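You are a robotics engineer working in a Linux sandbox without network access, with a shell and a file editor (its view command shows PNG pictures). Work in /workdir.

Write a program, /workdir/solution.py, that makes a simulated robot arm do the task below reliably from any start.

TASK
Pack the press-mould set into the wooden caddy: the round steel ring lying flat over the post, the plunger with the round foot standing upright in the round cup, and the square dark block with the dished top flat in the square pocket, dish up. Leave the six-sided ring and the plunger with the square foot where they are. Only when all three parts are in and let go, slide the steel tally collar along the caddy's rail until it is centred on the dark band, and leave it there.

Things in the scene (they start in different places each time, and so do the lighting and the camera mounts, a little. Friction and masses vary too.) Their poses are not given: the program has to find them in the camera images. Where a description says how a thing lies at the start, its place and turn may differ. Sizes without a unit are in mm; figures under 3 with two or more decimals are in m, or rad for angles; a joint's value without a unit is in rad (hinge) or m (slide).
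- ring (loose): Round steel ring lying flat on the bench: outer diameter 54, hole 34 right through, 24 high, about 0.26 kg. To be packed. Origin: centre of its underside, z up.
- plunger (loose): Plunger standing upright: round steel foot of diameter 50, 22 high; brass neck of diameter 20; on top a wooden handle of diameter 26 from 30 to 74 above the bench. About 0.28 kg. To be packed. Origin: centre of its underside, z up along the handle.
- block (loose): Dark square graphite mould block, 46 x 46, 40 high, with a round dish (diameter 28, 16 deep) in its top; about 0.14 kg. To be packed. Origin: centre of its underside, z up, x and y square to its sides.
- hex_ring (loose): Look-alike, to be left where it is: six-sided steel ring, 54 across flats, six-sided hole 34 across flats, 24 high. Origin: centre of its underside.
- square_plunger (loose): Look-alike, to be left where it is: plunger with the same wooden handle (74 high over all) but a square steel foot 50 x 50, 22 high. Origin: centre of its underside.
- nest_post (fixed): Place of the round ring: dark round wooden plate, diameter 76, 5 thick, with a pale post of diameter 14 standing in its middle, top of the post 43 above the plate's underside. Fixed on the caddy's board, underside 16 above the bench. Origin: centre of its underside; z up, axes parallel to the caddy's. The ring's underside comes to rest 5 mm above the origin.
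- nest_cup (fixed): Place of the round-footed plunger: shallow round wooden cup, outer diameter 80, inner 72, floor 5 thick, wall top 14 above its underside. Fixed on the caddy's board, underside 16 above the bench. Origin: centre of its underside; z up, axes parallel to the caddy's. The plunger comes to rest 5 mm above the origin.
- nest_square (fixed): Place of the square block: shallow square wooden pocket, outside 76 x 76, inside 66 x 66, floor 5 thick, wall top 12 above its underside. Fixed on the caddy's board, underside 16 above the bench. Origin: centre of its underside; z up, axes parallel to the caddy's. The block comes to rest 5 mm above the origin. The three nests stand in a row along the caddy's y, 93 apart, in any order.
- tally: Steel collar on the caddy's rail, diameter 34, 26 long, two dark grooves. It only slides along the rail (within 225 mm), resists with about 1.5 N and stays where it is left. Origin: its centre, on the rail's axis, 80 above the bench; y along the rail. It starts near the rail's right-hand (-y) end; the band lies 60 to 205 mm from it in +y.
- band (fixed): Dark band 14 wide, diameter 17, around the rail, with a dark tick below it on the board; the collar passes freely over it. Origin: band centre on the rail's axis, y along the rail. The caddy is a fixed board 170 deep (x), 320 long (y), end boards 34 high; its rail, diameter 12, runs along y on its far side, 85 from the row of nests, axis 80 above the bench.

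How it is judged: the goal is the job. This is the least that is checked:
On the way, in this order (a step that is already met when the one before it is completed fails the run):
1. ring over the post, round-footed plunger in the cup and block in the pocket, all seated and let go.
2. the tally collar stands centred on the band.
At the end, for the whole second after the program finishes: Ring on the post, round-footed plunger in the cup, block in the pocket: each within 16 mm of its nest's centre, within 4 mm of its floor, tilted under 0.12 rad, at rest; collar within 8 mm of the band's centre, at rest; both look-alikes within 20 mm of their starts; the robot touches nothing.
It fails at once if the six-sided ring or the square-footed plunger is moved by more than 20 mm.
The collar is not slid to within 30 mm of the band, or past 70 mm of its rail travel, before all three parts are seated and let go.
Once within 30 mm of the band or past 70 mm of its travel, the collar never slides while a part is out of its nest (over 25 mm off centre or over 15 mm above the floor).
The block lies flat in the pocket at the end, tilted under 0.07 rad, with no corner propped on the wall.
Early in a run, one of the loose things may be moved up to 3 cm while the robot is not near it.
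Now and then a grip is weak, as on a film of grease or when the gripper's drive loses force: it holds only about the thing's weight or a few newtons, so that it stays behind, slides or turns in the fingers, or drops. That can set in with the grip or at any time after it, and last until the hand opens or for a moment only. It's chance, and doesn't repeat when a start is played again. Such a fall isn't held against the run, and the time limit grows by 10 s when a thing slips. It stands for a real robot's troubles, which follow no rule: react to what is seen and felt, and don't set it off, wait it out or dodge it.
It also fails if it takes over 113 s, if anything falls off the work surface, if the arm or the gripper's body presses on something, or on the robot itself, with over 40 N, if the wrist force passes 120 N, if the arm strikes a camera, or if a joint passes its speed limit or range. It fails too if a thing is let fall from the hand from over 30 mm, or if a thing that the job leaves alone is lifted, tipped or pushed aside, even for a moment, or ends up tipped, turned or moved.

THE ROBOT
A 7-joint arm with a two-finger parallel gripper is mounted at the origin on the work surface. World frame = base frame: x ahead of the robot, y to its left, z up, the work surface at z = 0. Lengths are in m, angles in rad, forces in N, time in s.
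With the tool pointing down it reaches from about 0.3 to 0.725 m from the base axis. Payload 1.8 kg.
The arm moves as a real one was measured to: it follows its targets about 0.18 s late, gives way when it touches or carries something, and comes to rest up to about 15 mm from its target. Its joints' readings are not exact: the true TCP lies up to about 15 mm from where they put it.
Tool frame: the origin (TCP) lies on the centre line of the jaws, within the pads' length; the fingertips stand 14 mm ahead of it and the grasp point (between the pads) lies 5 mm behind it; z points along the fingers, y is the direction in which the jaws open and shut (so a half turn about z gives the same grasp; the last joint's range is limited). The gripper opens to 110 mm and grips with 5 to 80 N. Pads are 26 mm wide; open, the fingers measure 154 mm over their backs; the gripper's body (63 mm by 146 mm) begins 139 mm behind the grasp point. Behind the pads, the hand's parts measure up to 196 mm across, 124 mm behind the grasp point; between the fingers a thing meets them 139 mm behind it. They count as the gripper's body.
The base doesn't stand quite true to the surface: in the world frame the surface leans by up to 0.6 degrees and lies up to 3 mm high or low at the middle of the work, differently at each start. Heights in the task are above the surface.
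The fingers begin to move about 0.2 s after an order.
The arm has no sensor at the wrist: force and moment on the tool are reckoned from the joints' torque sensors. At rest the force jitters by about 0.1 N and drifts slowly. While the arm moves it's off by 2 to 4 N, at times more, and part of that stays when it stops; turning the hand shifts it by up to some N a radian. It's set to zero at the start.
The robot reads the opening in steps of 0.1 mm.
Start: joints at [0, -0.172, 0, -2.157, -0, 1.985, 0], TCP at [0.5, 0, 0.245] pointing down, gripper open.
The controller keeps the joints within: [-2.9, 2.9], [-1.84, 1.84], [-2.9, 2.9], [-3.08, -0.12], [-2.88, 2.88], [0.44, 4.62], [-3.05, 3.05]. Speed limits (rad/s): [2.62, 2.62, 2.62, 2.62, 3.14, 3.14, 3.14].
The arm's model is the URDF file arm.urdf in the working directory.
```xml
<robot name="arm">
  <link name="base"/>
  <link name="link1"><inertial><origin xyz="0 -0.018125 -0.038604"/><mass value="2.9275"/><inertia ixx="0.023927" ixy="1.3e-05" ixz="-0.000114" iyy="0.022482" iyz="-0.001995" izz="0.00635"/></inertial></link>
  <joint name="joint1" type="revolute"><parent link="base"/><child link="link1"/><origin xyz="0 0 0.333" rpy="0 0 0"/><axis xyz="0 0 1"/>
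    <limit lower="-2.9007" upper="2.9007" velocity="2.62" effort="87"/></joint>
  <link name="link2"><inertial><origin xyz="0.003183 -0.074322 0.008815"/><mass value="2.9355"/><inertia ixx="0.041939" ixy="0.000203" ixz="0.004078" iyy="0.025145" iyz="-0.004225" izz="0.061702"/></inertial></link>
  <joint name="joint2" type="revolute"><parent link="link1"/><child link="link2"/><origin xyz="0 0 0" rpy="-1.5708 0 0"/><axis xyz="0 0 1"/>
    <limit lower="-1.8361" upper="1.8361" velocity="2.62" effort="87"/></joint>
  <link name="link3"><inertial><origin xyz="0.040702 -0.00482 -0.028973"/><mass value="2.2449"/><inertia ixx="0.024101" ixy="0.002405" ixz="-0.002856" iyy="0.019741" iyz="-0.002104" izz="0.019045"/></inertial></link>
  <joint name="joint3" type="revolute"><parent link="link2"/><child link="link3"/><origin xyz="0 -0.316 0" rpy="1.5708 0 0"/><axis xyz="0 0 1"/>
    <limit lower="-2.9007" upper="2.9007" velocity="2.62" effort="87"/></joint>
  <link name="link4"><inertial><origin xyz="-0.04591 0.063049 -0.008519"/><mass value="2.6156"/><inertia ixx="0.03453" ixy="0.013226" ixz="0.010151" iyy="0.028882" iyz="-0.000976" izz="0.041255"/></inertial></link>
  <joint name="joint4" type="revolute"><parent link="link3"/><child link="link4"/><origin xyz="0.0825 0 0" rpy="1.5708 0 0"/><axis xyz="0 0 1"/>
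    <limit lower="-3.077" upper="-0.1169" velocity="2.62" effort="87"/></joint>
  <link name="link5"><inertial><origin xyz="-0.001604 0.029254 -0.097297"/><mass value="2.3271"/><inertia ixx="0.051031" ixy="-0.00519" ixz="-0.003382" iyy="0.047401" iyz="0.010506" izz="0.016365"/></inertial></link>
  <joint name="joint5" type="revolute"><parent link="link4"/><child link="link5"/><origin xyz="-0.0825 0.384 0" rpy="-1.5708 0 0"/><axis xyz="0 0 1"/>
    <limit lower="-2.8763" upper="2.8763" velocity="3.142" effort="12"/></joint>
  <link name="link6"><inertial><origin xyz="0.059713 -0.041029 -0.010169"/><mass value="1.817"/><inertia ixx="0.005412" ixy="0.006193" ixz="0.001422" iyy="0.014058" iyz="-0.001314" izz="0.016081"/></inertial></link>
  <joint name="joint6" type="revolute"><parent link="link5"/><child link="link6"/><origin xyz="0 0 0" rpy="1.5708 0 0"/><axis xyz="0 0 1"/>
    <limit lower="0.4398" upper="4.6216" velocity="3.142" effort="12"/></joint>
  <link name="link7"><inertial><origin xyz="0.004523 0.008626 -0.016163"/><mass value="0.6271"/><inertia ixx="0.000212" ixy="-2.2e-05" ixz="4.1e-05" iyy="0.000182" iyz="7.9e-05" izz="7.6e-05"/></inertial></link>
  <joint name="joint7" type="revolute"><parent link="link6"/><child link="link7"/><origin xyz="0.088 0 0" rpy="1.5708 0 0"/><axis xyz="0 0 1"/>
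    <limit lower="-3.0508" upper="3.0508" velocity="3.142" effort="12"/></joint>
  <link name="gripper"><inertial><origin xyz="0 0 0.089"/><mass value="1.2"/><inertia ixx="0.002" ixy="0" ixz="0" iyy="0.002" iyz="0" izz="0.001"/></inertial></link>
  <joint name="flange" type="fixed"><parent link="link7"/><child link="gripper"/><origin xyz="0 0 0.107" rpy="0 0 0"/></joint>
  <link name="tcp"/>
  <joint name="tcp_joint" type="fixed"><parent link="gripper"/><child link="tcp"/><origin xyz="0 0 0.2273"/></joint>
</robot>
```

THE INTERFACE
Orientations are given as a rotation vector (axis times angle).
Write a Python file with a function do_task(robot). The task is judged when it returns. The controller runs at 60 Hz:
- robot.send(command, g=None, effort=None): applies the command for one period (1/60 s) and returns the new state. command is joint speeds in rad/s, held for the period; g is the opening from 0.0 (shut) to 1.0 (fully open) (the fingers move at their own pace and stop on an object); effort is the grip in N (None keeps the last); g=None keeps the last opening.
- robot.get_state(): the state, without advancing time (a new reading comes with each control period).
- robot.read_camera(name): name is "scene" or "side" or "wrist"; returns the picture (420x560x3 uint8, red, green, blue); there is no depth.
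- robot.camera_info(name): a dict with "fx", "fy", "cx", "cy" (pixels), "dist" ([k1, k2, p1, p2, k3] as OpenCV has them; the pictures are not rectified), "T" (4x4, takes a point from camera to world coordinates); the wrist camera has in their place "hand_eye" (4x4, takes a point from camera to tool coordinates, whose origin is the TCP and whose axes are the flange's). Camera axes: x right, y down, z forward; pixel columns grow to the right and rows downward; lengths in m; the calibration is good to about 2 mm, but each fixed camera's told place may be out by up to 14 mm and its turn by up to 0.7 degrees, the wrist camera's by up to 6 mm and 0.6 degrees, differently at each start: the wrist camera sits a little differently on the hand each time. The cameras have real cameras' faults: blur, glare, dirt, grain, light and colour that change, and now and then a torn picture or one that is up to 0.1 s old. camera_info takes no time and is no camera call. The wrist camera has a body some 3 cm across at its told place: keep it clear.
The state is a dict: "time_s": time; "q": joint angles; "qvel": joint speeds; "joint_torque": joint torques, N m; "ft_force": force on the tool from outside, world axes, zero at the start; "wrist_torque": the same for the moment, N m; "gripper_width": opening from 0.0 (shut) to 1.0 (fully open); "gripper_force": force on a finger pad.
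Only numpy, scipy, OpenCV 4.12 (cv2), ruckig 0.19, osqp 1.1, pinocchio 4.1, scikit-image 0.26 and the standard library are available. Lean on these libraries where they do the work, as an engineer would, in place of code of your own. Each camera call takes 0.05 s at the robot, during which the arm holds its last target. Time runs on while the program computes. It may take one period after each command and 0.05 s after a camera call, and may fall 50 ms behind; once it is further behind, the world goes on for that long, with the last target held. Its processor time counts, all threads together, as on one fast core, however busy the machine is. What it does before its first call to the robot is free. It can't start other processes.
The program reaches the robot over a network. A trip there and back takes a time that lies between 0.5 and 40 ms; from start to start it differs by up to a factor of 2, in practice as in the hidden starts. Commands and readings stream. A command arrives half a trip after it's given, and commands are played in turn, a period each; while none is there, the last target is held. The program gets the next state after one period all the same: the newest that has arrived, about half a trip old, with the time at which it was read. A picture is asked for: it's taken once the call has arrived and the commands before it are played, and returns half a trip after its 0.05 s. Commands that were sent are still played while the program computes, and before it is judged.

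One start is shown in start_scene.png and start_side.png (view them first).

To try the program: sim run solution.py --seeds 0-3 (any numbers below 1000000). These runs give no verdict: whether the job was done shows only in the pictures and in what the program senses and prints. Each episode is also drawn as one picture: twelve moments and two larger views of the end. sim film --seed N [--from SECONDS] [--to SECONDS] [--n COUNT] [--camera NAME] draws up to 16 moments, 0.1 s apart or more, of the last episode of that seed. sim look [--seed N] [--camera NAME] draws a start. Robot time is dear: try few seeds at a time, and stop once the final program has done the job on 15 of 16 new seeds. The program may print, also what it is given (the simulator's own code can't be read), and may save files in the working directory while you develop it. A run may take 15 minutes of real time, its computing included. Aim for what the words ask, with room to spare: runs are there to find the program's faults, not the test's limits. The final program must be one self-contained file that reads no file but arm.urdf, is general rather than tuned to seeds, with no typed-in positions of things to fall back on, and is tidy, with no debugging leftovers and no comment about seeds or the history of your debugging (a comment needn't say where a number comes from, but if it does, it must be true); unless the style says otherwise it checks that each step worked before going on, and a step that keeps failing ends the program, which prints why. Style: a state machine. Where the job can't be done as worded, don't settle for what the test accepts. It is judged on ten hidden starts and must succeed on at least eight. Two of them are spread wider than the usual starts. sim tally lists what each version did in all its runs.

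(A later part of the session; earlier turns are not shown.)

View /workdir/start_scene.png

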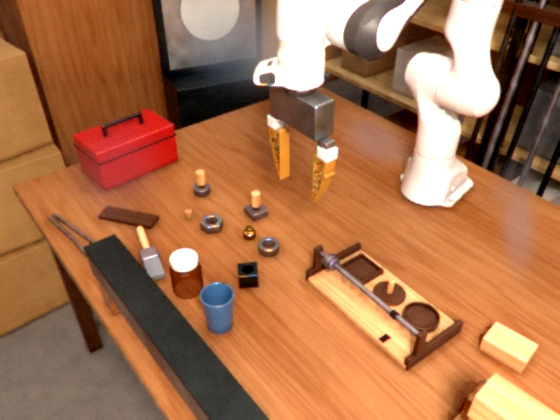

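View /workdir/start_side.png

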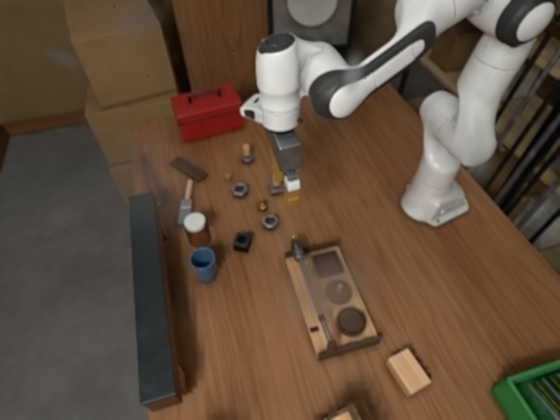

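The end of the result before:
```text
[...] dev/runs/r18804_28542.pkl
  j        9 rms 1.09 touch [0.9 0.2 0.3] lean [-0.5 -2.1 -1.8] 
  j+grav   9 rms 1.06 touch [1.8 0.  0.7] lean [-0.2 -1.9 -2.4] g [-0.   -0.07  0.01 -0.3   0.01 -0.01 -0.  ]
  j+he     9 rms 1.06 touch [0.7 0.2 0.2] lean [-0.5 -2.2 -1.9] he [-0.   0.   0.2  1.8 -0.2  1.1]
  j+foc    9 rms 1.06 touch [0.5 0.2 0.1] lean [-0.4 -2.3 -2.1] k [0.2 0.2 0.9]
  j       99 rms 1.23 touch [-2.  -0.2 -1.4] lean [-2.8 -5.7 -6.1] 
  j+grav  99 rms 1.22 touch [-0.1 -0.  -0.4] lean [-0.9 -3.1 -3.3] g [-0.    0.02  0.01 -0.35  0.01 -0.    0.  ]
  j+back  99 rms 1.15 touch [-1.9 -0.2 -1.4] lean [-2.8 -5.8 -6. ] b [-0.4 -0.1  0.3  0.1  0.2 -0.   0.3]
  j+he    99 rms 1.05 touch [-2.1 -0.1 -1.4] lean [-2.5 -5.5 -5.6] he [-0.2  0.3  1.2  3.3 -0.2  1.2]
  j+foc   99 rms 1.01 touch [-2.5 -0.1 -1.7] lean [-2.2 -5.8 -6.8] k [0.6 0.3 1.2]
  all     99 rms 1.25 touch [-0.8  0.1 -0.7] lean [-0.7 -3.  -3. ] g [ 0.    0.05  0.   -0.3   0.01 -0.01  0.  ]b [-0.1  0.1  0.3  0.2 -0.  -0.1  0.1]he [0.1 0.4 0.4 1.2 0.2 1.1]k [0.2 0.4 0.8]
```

```bash
cd /workdir; python3 - <<'EOF'
exec(open('dev/ed.py').read())
sub('dev/t7.py',"s=least_squares(res,np.zeros(33+3*len(P0)),loss='soft_l1',max_nfev=8); x=s.x","x,r=gn(res,33+3*len(P0))","np.sqrt(np.mean(s.fun**2))","np.mean(np.abs(r))","def one(f):","""def gn(res,n):
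    x=np.zeros(n)
    for it in range(2):
        r=res(x); Jm=np.stack([(res(x+1e-3*e)-r)/1e-3 for e in np.eye(n)],1); d=np.zeros(n)
        for k in range(8):
            w=1/np.sqrt(1+(r+Jm@d)**2); w[-n:]=1; d=-np.linalg.solve(Jm.T*w@Jm,Jm.T@(w*r))
        x=x+d
    return x,res(x)[:-n]
def one(f):""","('j+foc',0,0,0,1,9),","('j+g+he',1,0,1,0,9),")
EOF
OMP_NUM_THREADS=1 OPENBLAS_NUM_THREADS=1 python3 dev/t7.py | sed 's/  */ /g'
```

```text
dev/runs/r18720_16548.pkl
 j 9 rms 0.63 touch [ 5.7 -1.9 -1.9] lean [ -5.1 3.1 -20.8] 
 j+grav 9 rms 0.60 touch [6.4 1.3 2.2] lean [ -7.6 4.9 -18.4] g [ 0. -0.25 0.05 -0.3 0.06 0.22 0. ]
 j+he 9 rms 0.55 touch [ 5.5 -2.8 -3.3] lean [ -4.6 1.6 -19.1] he [ 0.2 -0.5 2.1 3.4 0.2 0.9]
 j+g+he 9 rms 0.54 touch [ 5.8 -0.7 -0.3] lean [ -5.4 3. -18.2] g [ 0. -0.15 0.04 -0.48 0.02 0.01 0. ]he [ 0. -0.8 2.4 2.7 0.5 1.1]
 j 99 rms 0.69 touch [ 6.5 -2.6 -2.6] lean [-10. 5.6 -24.4] 
 j+grav 99 rms 0.64 touch [5.8 0.7 2.2] lean [ -8.7 5.6 -23.5] g [ 0. -0.24 -0.27 -0.76 0.18 0.2 0. ]
 j+back 99 rms 0.67 touch [ 6.3 -2.9 -2.9] lean [-10. 4.8 -24.7] b [-0.4 -0.7 0.1 -0.4 0.3 -0.6 -0.7]
 j+he 99 rms 0.56 touch [ 6.1 -3. -3.2] lean [ -7.3 3.8 -22.8] he [-0.3 -0.4 2.6 4.3 0.9 1.3]
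 j+foc 99 rms 0.56 touch [ 5.5 -3.1 -2.8] lean [ -8. 3.2 -26.1] k [ 0.5 -0.1 2. ]
 all 99 rms 0.54 touch [ 5.7 -1.6 -1. ] lean [ -5.5 3.4 -22.7] g [ 0. -0.12 -0.15 -0.25 -0.1 -0.06 0. ]b [ 0.3 -0.3 0. -0.1 -0. -0. 0.2]he [ 0.3 0.1 2.4 4.7 -0.1 1. ]k [0.5 0.1 0.6]
dev/runs/r18723_16547.pkl
 j 9 rms 0.66 touch [-2.4 -3.9 -1.4] lean [ -5.9 -8.1 -15.9] 
 j+grav 9 rms 0.65 touch [-1.5 -2.5 -1.2] lean [ -7.4 -7.2 -13.5] g [ 0. -0.1 0.1 -0.37 0.04 0.17 -0. ]
 j+he 9 rms 0.63 touch [-2.9 -4. -1.3] lean [ -4.4 -8.2 -15.2] he [-0.2 0. 1.9 2.2 2. 1.4]
 j+g+he 9 rms 0.63 touch [-2.5 -3.6 -1.4] lean [ -4.5 -8. -14.7] g [ 0. -0.02 0.05 -0.36 0. -0.04 -0. ]he [-0.2 -0.1 1.9 1.9 1.9 1.4]
 j 99 rms 0.86 touch [-2.3 -3.5 -1. ] lean [ -7.5 -7.1 -15.9] 
 j+grav 99 rms 0.85 touch [-1.7 -3. -1.4] lean [ -5.8 -7.2 -15.1] g [ 0. -0.03 0.39 -0.75 -0.02 0.23 0. ]
 j+back 99 rms 0.85 touch [-2.8 -3.3 -1. ] lean [ -8.3 -6.8 -15.6] b [-0.2 1.9 -0.2 0.6 -0.3 0.1 0.3]
 j+he 99 rms 0.85 touch [-2.3 -3.4 -0.9] lean [ -5.5 -7. -15.6] he [ 0. -0.5 2.3 1.1 0.3 1.2]
 j+foc 99 rms 0.85 touch [-1.7 -3.3 -1.1] lean [ -5.5 -6.6 -17.9] k [ 0.6 -0.2 0.8]
 all 99 rms 0.82 touch [-2.8 -3.7 -1.5] lean [ -3.6 -7.4 -17.1] g [ 0. 0.02 0.45 -0.59 0.02 0.03 -0. ]b [-0.4 2. -0.2 0.6 0. 0.1 0.3]he [ 0.8 -0.7 1.4 3.5 -1.2 0.4]k [ 0.6 0. -1.1]
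dev/runs/r18723_16553.pkl
 j 9 rms 0.66 touch [-0.5 -2.7 -2.9] lean [ -4.2 -11.5 -16.1] 
 j+grav 9 rms 0.64 touch [ 1.2 -0.5 -1.3] lean [ -6.5 -9.5 -11.5] g [ 0. -0.17 -0.13 -0.27 0.04 0.08 -0. ]
 j+he 9 rms 0.61 touch [-1.6 -5.2 -3.3] lean [ -3.9 -14. -12. ] he [ 0.3 0. 1.7 4. -0.4 0.7]
 j+g+he 9 rms 0.60 touch [-0.2 -3. -2.1] lean [ -4.8 -12.2 -10.2] g [ 0. -0.12 -0.04 -0.35 -0.01 -0.06 -0. ]he [ 0.3 -0.5 2.1 2.5 -0.5 0.7]
 j 99 rms 0.70 touch [-1.2 -3.4 -3.6] lean [ -7.1 -12.1 -19.4] 
 j+grav 99 rms 0.67 touch [ 0.6 -1.4 -1.9] lean [ -6.5 -11.9 -15.6] g [ 0. -0.16 -0.11 -0.79 0.25 -0.01 -0. ]
 j+back 99 rms 0.68 touch [-1.3 -4.1 -3.7] lean [ -7.3 -12.8 -18.1] b [-0.4 -0.7 -0. -0.5 0. -0.1 1. ]
 j+he 99 rms 0.65 touch [-1.7 -4.8 -3.5] lean [ -5. -12.4 -13.2] he [-0.2 0.1 2.5 4.5 -0. 1. ]
 j+foc 99 rms 0.65 touch [-1.4 -3.9 -3.7] lean [ -4.6 -12.9 -18.8] k [0.7 0.2 1.5]
 all 99 rms 0.62 touch [-1. -4.4 -2.9] lean [ -3.3 -13.6 -12. ] g [ 0. -0.08 -0.42 -0.55 0.05 -0.07 -0. ]b [ 0. -0.2 -0.4 -0.3 -0.4 0.1 1. ]he [-0.3 0.1 2.2 8.1 -1.9 0.6]k [ 0.4 -1. -1.5]
dev/runs/r18728_16551.pkl
 j 9 rms 0.74 touch [ 0.5 -2.2 -0.7] lean [ 1.1 -7.5 -10.2] 
 j+grav 9 rms 0.69 touch [1.3 0.3 1.5] lean [-2.2 -4.6 -5.6] g [ 0. -0.25 -0.13 -0.25 0.04 0.07 -0. ]
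 j+he 9 rms 0.64 touch [-0.9 -2.8 -2.5] lean [ -0.5 -10.5 -6.4] he [ 0.7 -0.2 0.1 4.4 -2.5 -0.3]
 j+g+he 9 rms 0.63 touch [-0.3 -1.2 -0.9] lean [-1.6 -8.3 -5.3] g [ 0. -0.15 -0.03 -0.33 0.01 -0.03 -0. ]he [ 0.5 -0.8 0.5 2.7 -2. -0.2]
 j 99 rms 0.82 touch [ 0.8 -2.9 -1.3] lean [-1.7 -7.9 -7.9] 
 j+grav 99 rms 0.77 touch [-0. 0. 0.3] lean [-1. -6.4 -4.2] g [ 0. -0.22 0.75 -0.76 0.27 -0.08 0. ]
 j+back 99 rms 0.80 touch [ 1.3 -3. -0.9] lean [-2.4 -7.2 -8.3] b [-0.7 0.1 -0.2 -0.3 -0.8 -0.1 -0.3]
 j+he 99 rms 0.66 touch [-1.5 -3.1 -3.1] lean [ -0.9 -11.6 -6.8] he [ 1.3 -1.5 -0.1 1.6 -4.5 -1.2]
 j+foc 99 rms 0.67 touch [-0.7 -2.6 -2.2] lean [ -0. -10.2 -6.4] k [0.2 0.5 2.3]
 all 99 rms 0.65 touch [-1.3 -2.4 -2.4] lean [ 0.1 -10.7 -6. ] g [ 0. -0.05 0.15 -0.17 -0. 0.04 -0. ]b [-0.1 0.1 0.1 0. -0.5 0.1 0.1]he [ 1.3 -1.3 0.2 2.9 -4.1 -1.1]k [ 0.3 0.2 -0.3]
dev/runs/r18791_29017.pkl
 j 9 rms 0.61 touch [-1.4 -0.5 -0.6] lean [ -5.2 0.8 -15.5] 
 j+grav 9 rms 0.61 touch [-1. -0.4 -0.1] lean [ -5.3 1.2 -14.7] g [ 0. -0.05 -0.09 -0.35 0.01 -0.12 0. ]
 j+he 9 rms 0.60 touch [-1.4 -0.5 -0.7] lean [ -3.9 0.8 -15. ] he [-0.5 0.3 1.9 2.2 0.6 1.1]
 j+g+he 9 rms 0.60 touch [-1. -0.4 -0.2] lean [ -4. 1.2 -14.6] g [ 0. -0.05 -0.12 -0.29 -0.01 -0.05 0. ]he [-0.5 0.1 1.9 1.7 0.5 1.1]
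 j 99 rms 0.68 touch [-0.5 -0. 0.5] lean [ -6.6 2.7 -15.3] 
 j+grav 99 rms 0.67 touch [-0. 0.1 1.2] lean [ -5.8 2.9 -15.2] g [ 0. -0.07 -0.13 -0.43 -0.03 -0.24 -0. ]
 j+back 99 rms 0.67 touch [-0.8 -0.1 0.2] lean [ -7.1 2.7 -14.5] b [-0.1 0.6 0.3 0.1 0.3 -0. 0.5]
 j+he 99 rms 0.65 touch [-0.8 -0.2 -0.2] lean [ -4.8 2. -13.8] he [-0.1 -0. 2. 2.7 -0.9 0.6]
 j+foc 99 rms 0.66 touch [-0.9 -0.2 -0. ] lean [ -6.8 1.9 -15.1] k [-0. 0.4 0.6]
 all 99 rms 0.64 touch [-1.2 -0.3 -0.4] lean [ -4.4 1.7 -13.8] g [ 0. 0.01 -0.38 -0.15 -0.03 -0.06 0. ]b [ 0.2 0.5 0.3 0.2 0.3 -0. 0.7]he [-0.6 -0.1 2. 4.8 -1.7 0.6]k [-0. -0.8 -0.9]
dev/runs/r18797_29014.pkl
 j 9 rms 0.69 touch [-0.6 -2.3 -0.7] lean [ 2.9 -8.4 -14. ] 
 j+grav 9 rms 0.61 touch [ 1.9 -1. 0.4] lean [-4.1 -6.1 -2.7] g [ 0. -0.35 -0.09 -0.28 0.01 0.08 -0. ]
 j+he 9 rms 0.63 touch [-3.1 -2.5 -1.6] lean [ 1.4 -11.6 -9.1] he [ 0.5 0.4 -0.6 3.8 -1.2 0.7]
 j+g+he 9 rms 0.59 touch [-0.1 -1.4 -0.5] lean [-2.4 -8.6 -3.5] g [ 0. -0.28 0.09 -0.26 0.02 -0.03 -0. ]he [ 0.4 -0.9 1. 0.5 -1.1 0.9]
 j 99 rms 0.73 touch [ 0.4 -1.5 -0.1] lean [ 1.6 -7. -12.4] 
 j+grav 99 rms 0.68 touch [ 0.8 -0.9 0. ] lean [-2.4 -7.2 -3.6] g [ 0. -0.28 0.41 0.03 -0.05 0.08 -0. ]
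 j+back 99 rms 0.71 touch [-0.3 -1.2 -0.3] lean [ 1. -7.6 -10.3] b [-0.3 0. -0.1 -0.3 -0.2 0.3 0.3]
 j+he 99 rms 0.69 touch [-0.8 -1.6 -0.5] lean [ 0.5 -8.7 -7. ] he [-0. 1.3 -0.8 5.6 -0.5 1.4]
 j+foc 99 rms 0.69 touch [-0.7 -1.9 -0.5] lean [ 0.9 -8.6 -9.5] k [-0.3 0.2 0.9]
 all 99 rms 0.65 touch [-0.2 -1.3 -0.3] lean [-0.6 -8.6 -0.9] g [ 0. -0.25 0.23 0.1 -0.13 -0.02 -0. ]b [ 0. 0.3 0.1 0.1 -0. 0.5 0.2]he [-0.7 1.3 -0.1 0.5 0.3 1.8]k [ 0.4 -0.1 2.1]
dev/runs/r18800_30782.pkl
 j 9 rms 0.63 touch [-3.9 -2.4 -1.4] lean [ -4.3 -1. -18.6] 
 j+grav 9 rms 0.63 touch [-2.5 -1.7 -1.1] lean [ -6.2 0.4 -15.4] g [ 0. -0.11 0.13 -0.43 0.01 -0.04 0. ]
 j+he 9 rms 0.63 touch [-4.3 -3.6 -1.6] lean [ -3.7 -1.9 -13.8] he [ 0.8 1.5 2. 5.3 -2.1 0. ]
 j+g+he 9 rms 0.62 touch [-3. -2.6 -1.2] lean [ -4.6 -0.4 -12.7] g [ 0. -0.09 0.12 -0.38 0. -0.03 0. ]he [ 0.5 1. 2.3 3.7 -1.6 0.2]
 j 99 rms 0.71 touch [-2.9 0. -0.3] lean [ -7.7 2. -17.2] 
 j+grav 99 rms 0.69 touch [-1.7 -0.1 -0.4] lean [ -8. 2.6 -14.1] g [ 0. -0.13 0.41 -0.48 0.11 -0.19 -0. ]
 j+back 99 rms 0.69 touch [-2.8 0.6 -0.1] lean [ -8.2 2.8 -16.9] b [ 0.2 0.4 -1. -0.1 -0.1 0.3 1.2]
 j+he 99 rms 0.69 touch [-2.9 -0.1 -0.3] lean [ -6.2 2.1 -15.8] he [-1.1 0. 1.8 2. 1.8 1.6]
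 j+foc 99 rms 0.70 touch [-3.2 -0.5 -0.5] lean [ -6.9 1.4 -16.8] k [0.2 0.4 0.5]
 all 99 rms 0.67 touch [-1.9 0.4 -0.2] lean [ -5.9 3.3 -13.9] g [ 0. -0.09 0.3 -0.43 0.03 -0.02 -0. ]b [ 0.2 0.6 -0.4 0.1 -0.1 0.4 0.9]he [-0.6 -0.2 2. 2.8 1.9 1.5]k [ 0.2 0.4 -0.6]
dev/runs/r18804_28542.pkl
 j 9 rms 0.71 touch [-4.1 0.4 -2.6] lean [ -8. -4.7 -19.7] 
 j+grav 9 rms 0.68 touch [-1.4 0.1 -1.5] lean [ -8.6 -3.5 -16.1] g [ 0. -0.15 0.17 -0.86 0.11 0.04 0. ]
 j+he 9 rms 0.69 touch [-4.5 0.2 -2.8] lean [ -6. -5.7 -13.2] he [-0.6 2. 3.3 7.8 1.4 1.9]
 j+g+he 9 rms 0.67 touch [-2.1 -0. -1.8] lean [ -6.1 -4.5 -11.4] g [ 0. -0.13 0.16 -0.82 0.09 -0.01 0. ]he [-0.5 1.5 3.3 6.3 1.1 1.8]
 j 99 rms 0.74 touch [-5. 0.5 -3. ] lean [-11.5 -5.4 -21.2] 
 j+grav 99 rms 0.72 touch [-3. -0.2 -2.3] lean [ -9.2 -5.9 -21.1] g [ 0. -0.08 0.11 -1.06 0.24 -0.05 0. ]
 j+back 99 rms 0.74 touch [-5. 0.5 -3.1] lean [-11.8 -5.5 -19.9] b [-0.3 -0.1 0.1 -0.1 0.5 -0. 0.8]
 j+he 99 rms 0.70 touch [-5.2 0.5 -3.1] lean [ -8.7 -5.4 -12.3] he [-1.2 1.8 4.1 9. 2.4 2.3]
 j+foc 99 rms 0.71 touch [-5.7 0.4 -3.4] lean [ -9. -6.5 -23.2] k [1. 0.3 1.6]
 all 99 rms 0.68 touch [-3.8 -0. -2.6] lean [ -6. -5.5 -12.9] g [ 0. -0.03 0.17 -0.87 0.07 -0.07 0. ]b [-0. 0. 0.2 -0. 0.3 -0. 0.8]he [ 1. 2.5 3.4 11. 3.4 1.8]k [ 0.5 2.6 -0.1]
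```

```bash
cd /workdir; python3 dev/show.py dev/runs/r18720_16548.pkl 17.5 33; python3 - <<'EOF'
import pickle,glob,numpy as np,cv2
for f in sorted(glob.glob('dev/runs/*')):
    L=pickle.load(open(f,'rb'))['log']; g=np.array([l[2]['gripper_force'] for l in L]); t=np.array([l[2]['time_s'] for l in L]); w=np.array([l[2]['gripper_width']*110 for l in L])
    on=np.flatnonzero((g[1:]>1)&(g[:-1]<=1)); off=np.flatnonzero((g[1:]<=1)&(g[:-1]>1))
    e=np.linalg.norm(np.array([l[1][:3] for l in L])[3:]-np.array([l[0][:3] for l in L])[:-3],axis=1)
    print(f,round(e[t[3:]>16].max()*1e3,1),[(round(t[a]),round(g[a+4:b-2].min()),round(float(np.ptp(w[a+4:b-2])),1)) for a,b in zip(on,off) if b-a>8])
cv2.imwrite('dev/m1.png',np.vstack([cv2.imread('dev/m0.png')[:,:1600],cv2.imread('dev/p.png')[190:]]))
EOF
```

View /workdir/dev/m1.png

```text
dev/runs/r18528_12686.pkl 7.4 [(20, 40, 0.0), (35, 40, 0.0), (51, 40, 0.0), (67, 20, 0.0)]
dev/runs/r18533_12687.pkl 65.6 [(20, 40, 0.0), (36, 40, 0.0), (51, 40, 0.0), (70, 20, 0.0)]
dev/runs/r18720_16548.pkl 5.2 [(21, 20, 1.9), (37, 40, 0.1), (54, 40, 0.0), (70, 20, 0.0)]
dev/runs/r18723_16547.pkl 5.5 [(21, 40, 2.2), (38, 40, 0.0), (53, 40, 0.0), (70, 20, 0.0)]
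dev/runs/r18723_16553.pkl 6.1 [(21, 14, 1.6), (37, 40, 0.0), (53, 40, 0.0), (69, 20, 0.0)]
dev/runs/r18728_16551.pkl 6.3 [(21, 40, 0.0), (36, 40, 0.0), (52, 16, 1.0), (60, 40, 0.0), (76, 20, 0.0)]
dev/runs/r18791_29017.pkl 5.4 [(21, 40, 0.0), (37, 40, 0.0), (52, 40, 0.0), (68, 20, 0.0)]
dev/runs/r18797_29014.pkl 6.0 [(21, 40, 1.8), (38, 40, 0.0), (53, 40, 0.0), (69, 20, 0.0)]
dev/runs/r18800_30782.pkl 5.6 [(21, 40, 0.0), (37, 40, 0.0), (53, 40, 0.0), (68, 20, 0.0)]
dev/runs/r18804_28542.pkl 5.6 [(21, 40, 0.0), (38, 4, 1.5), (46, 40, 0.0), (59, 40, 0.0), (75, 20, 0.0)]
```

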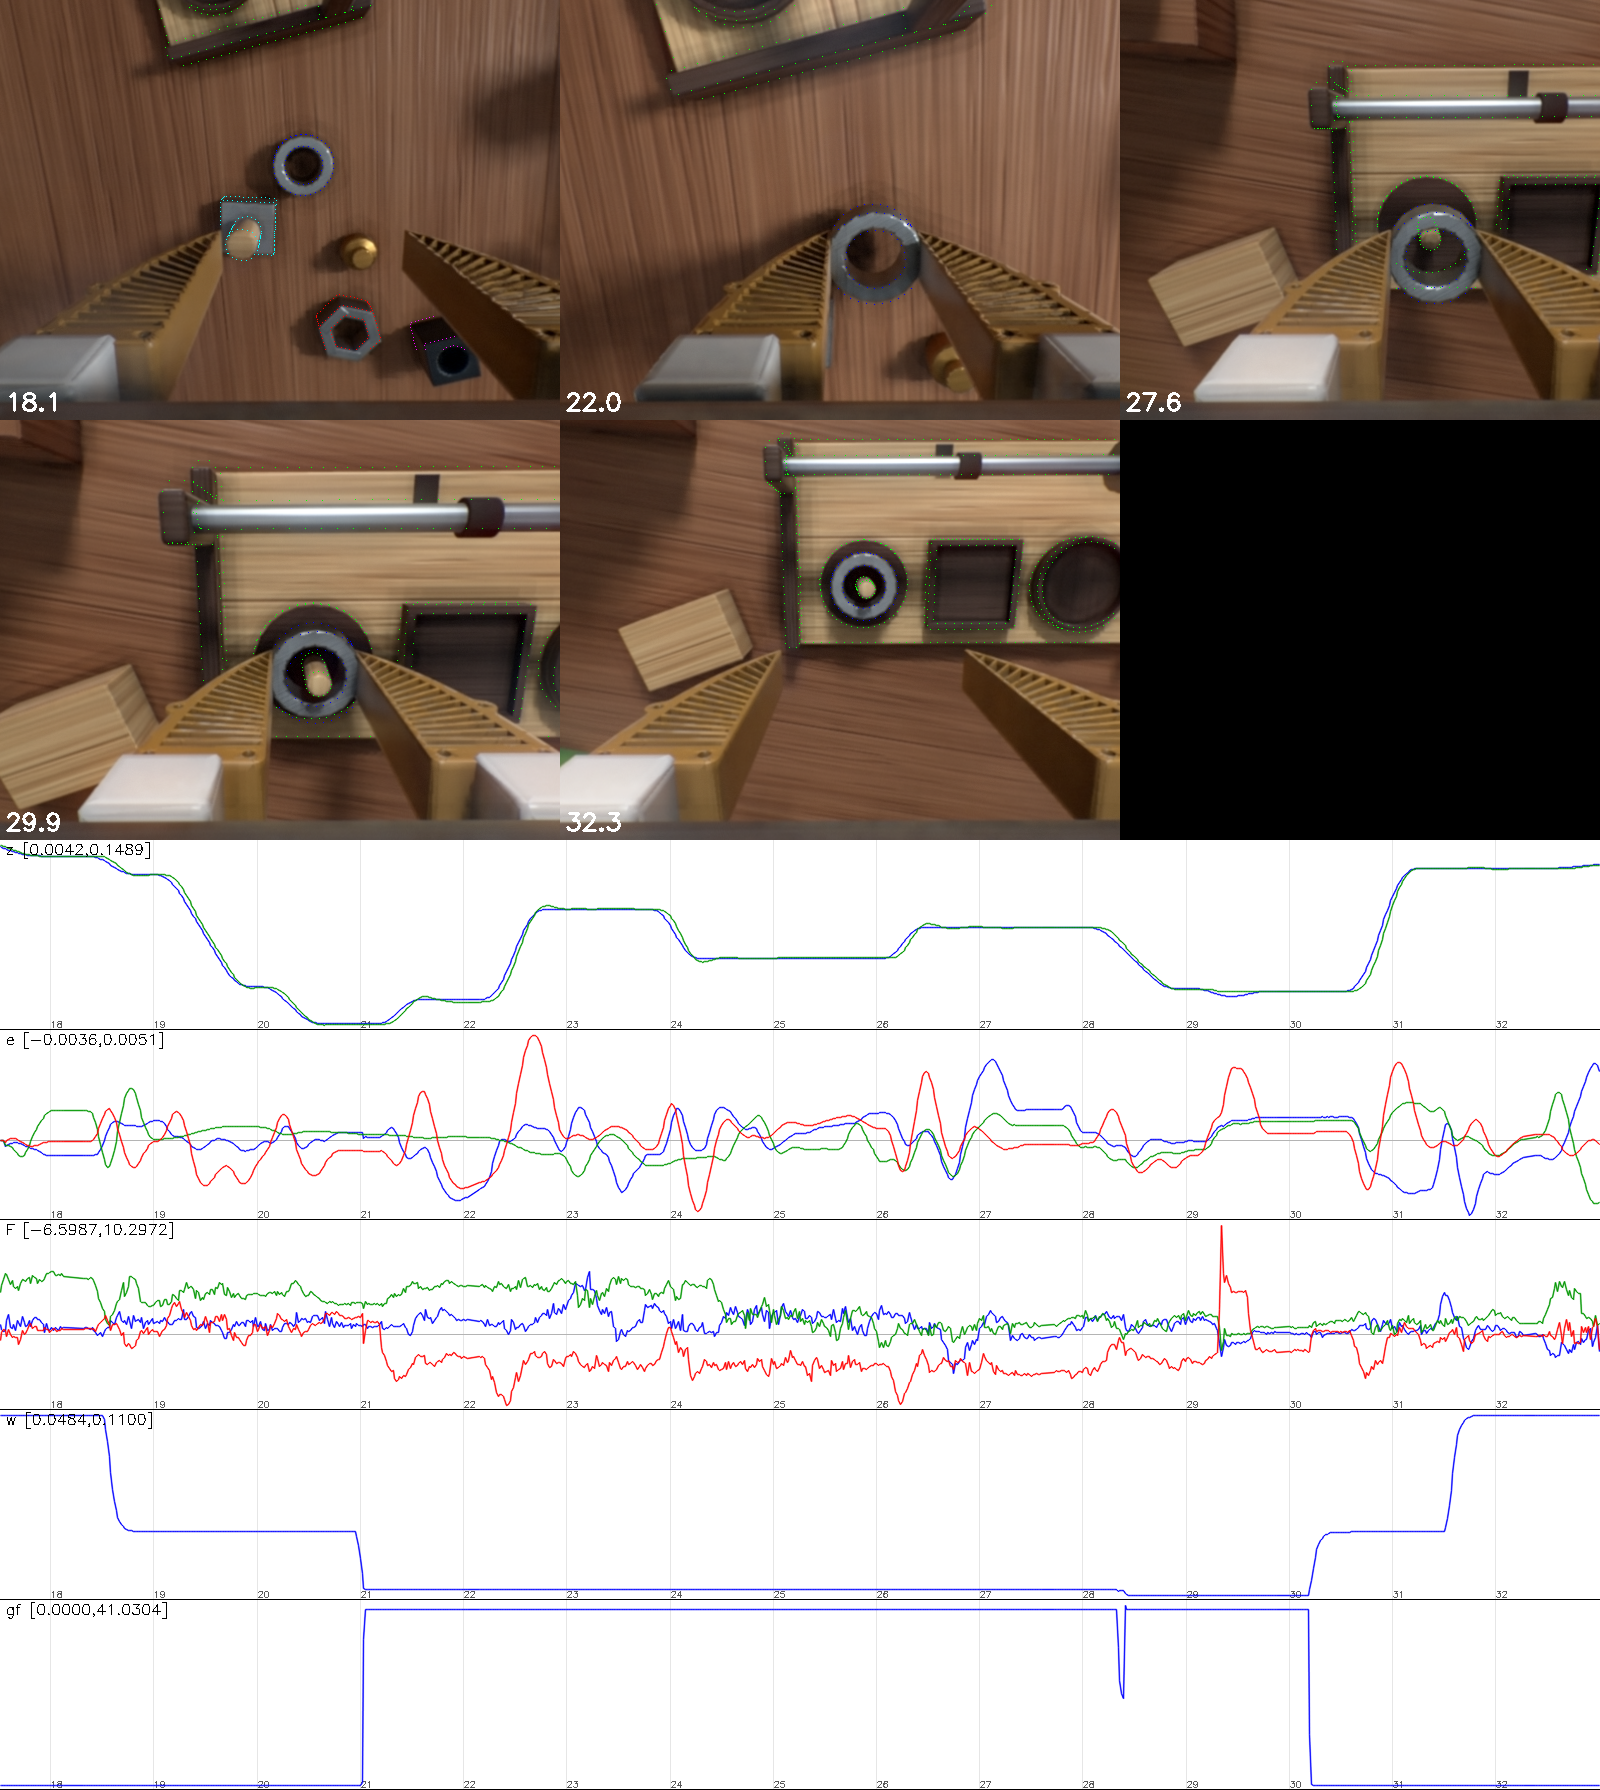

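```bash
cd /workdir; cat > dev/slips.py <<'EOF'
import pickle,sys,numpy as np
for f in sys.argv[1:]:
    L=pickle.load(open(f,'rb'))['log']; g=np.array([l[2]['gripper_force'] for l in L]); t=np.array([l[2]['time_s'] for l in L]); w=np.array([l[2]['gripper_width']*110 for l in L])
    on=np.flatnonzero((g[1:]>.5)&(g[:-1]<=.5)); off=np.flatnonzero((g[1:]<=.5)&(g[:-1]>.5))
    for a,b in zip(on,off):
        if b-a>8:
            k=[i for i in range(a+5,b-2) if abs(w[i]-w[i-1])>.15 or abs(g[i]-g[i-1])>1.5]
            if k: print(f,'grip %.1f-%.1f'%(t[a],t[b]),[(round(float(t[i]),2),round(float(w[i]),1),round(g[i]),round(L[i][1][2]*1e3)) for i in [k[0]-1]+k[:12]])
EOF
python3 dev/slips.py dev/runs/*
```

```text
dev/runs/r18720_16548.pkl grip 21.0-30.2 [(28.32, 50.3, 40, 75), (28.34, 49.5, 31, 74), (28.36, 49.9, 24, 72), (28.38, 50.0, 21, 71), (28.41, 48.8, 41, 68), (28.43, 48.5, 40, 66)]
dev/runs/r18723_16547.pkl grip 21.1-30.5 [(21.25, 50.8, 40, 5), (21.27, 48.8, 41, 5)]
dev/runs/r18723_16553.pkl grip 20.9-29.9 [(24.49, 50.3, 40, 48), (24.51, 49.5, 41, 48), (24.52, 50.1, 22, 48), (24.54, 50.6, 16, 48), (24.56, 50.7, 14, 48), (24.57, 49.3, 41, 48), (24.59, 49.0, 40, 48)]
dev/runs/r18728_16551.pkl grip 51.8-54.4 [(52.0, 23.2, 40, 35), (52.02, 22.5, 30, 35), (52.03, 23.1, 22, 35), (52.05, 23.2, 19, 35)]
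dev/runs/r18797_29014.pkl grip 20.9-31.2 [(21.04, 50.8, 40, 5), (21.06, 49.5, 41, 5), (21.07, 49.0, 40, 5)]
dev/runs/r18804_28542.pkl grip 38.3-40.7 [(38.5, 44.0, 40, 13), (38.52, 44.0, 30, 14), (38.53, 44.8, 16, 14), (38.55, 45.2, 9, 14), (38.57, 45.5, 6, 14)]
```

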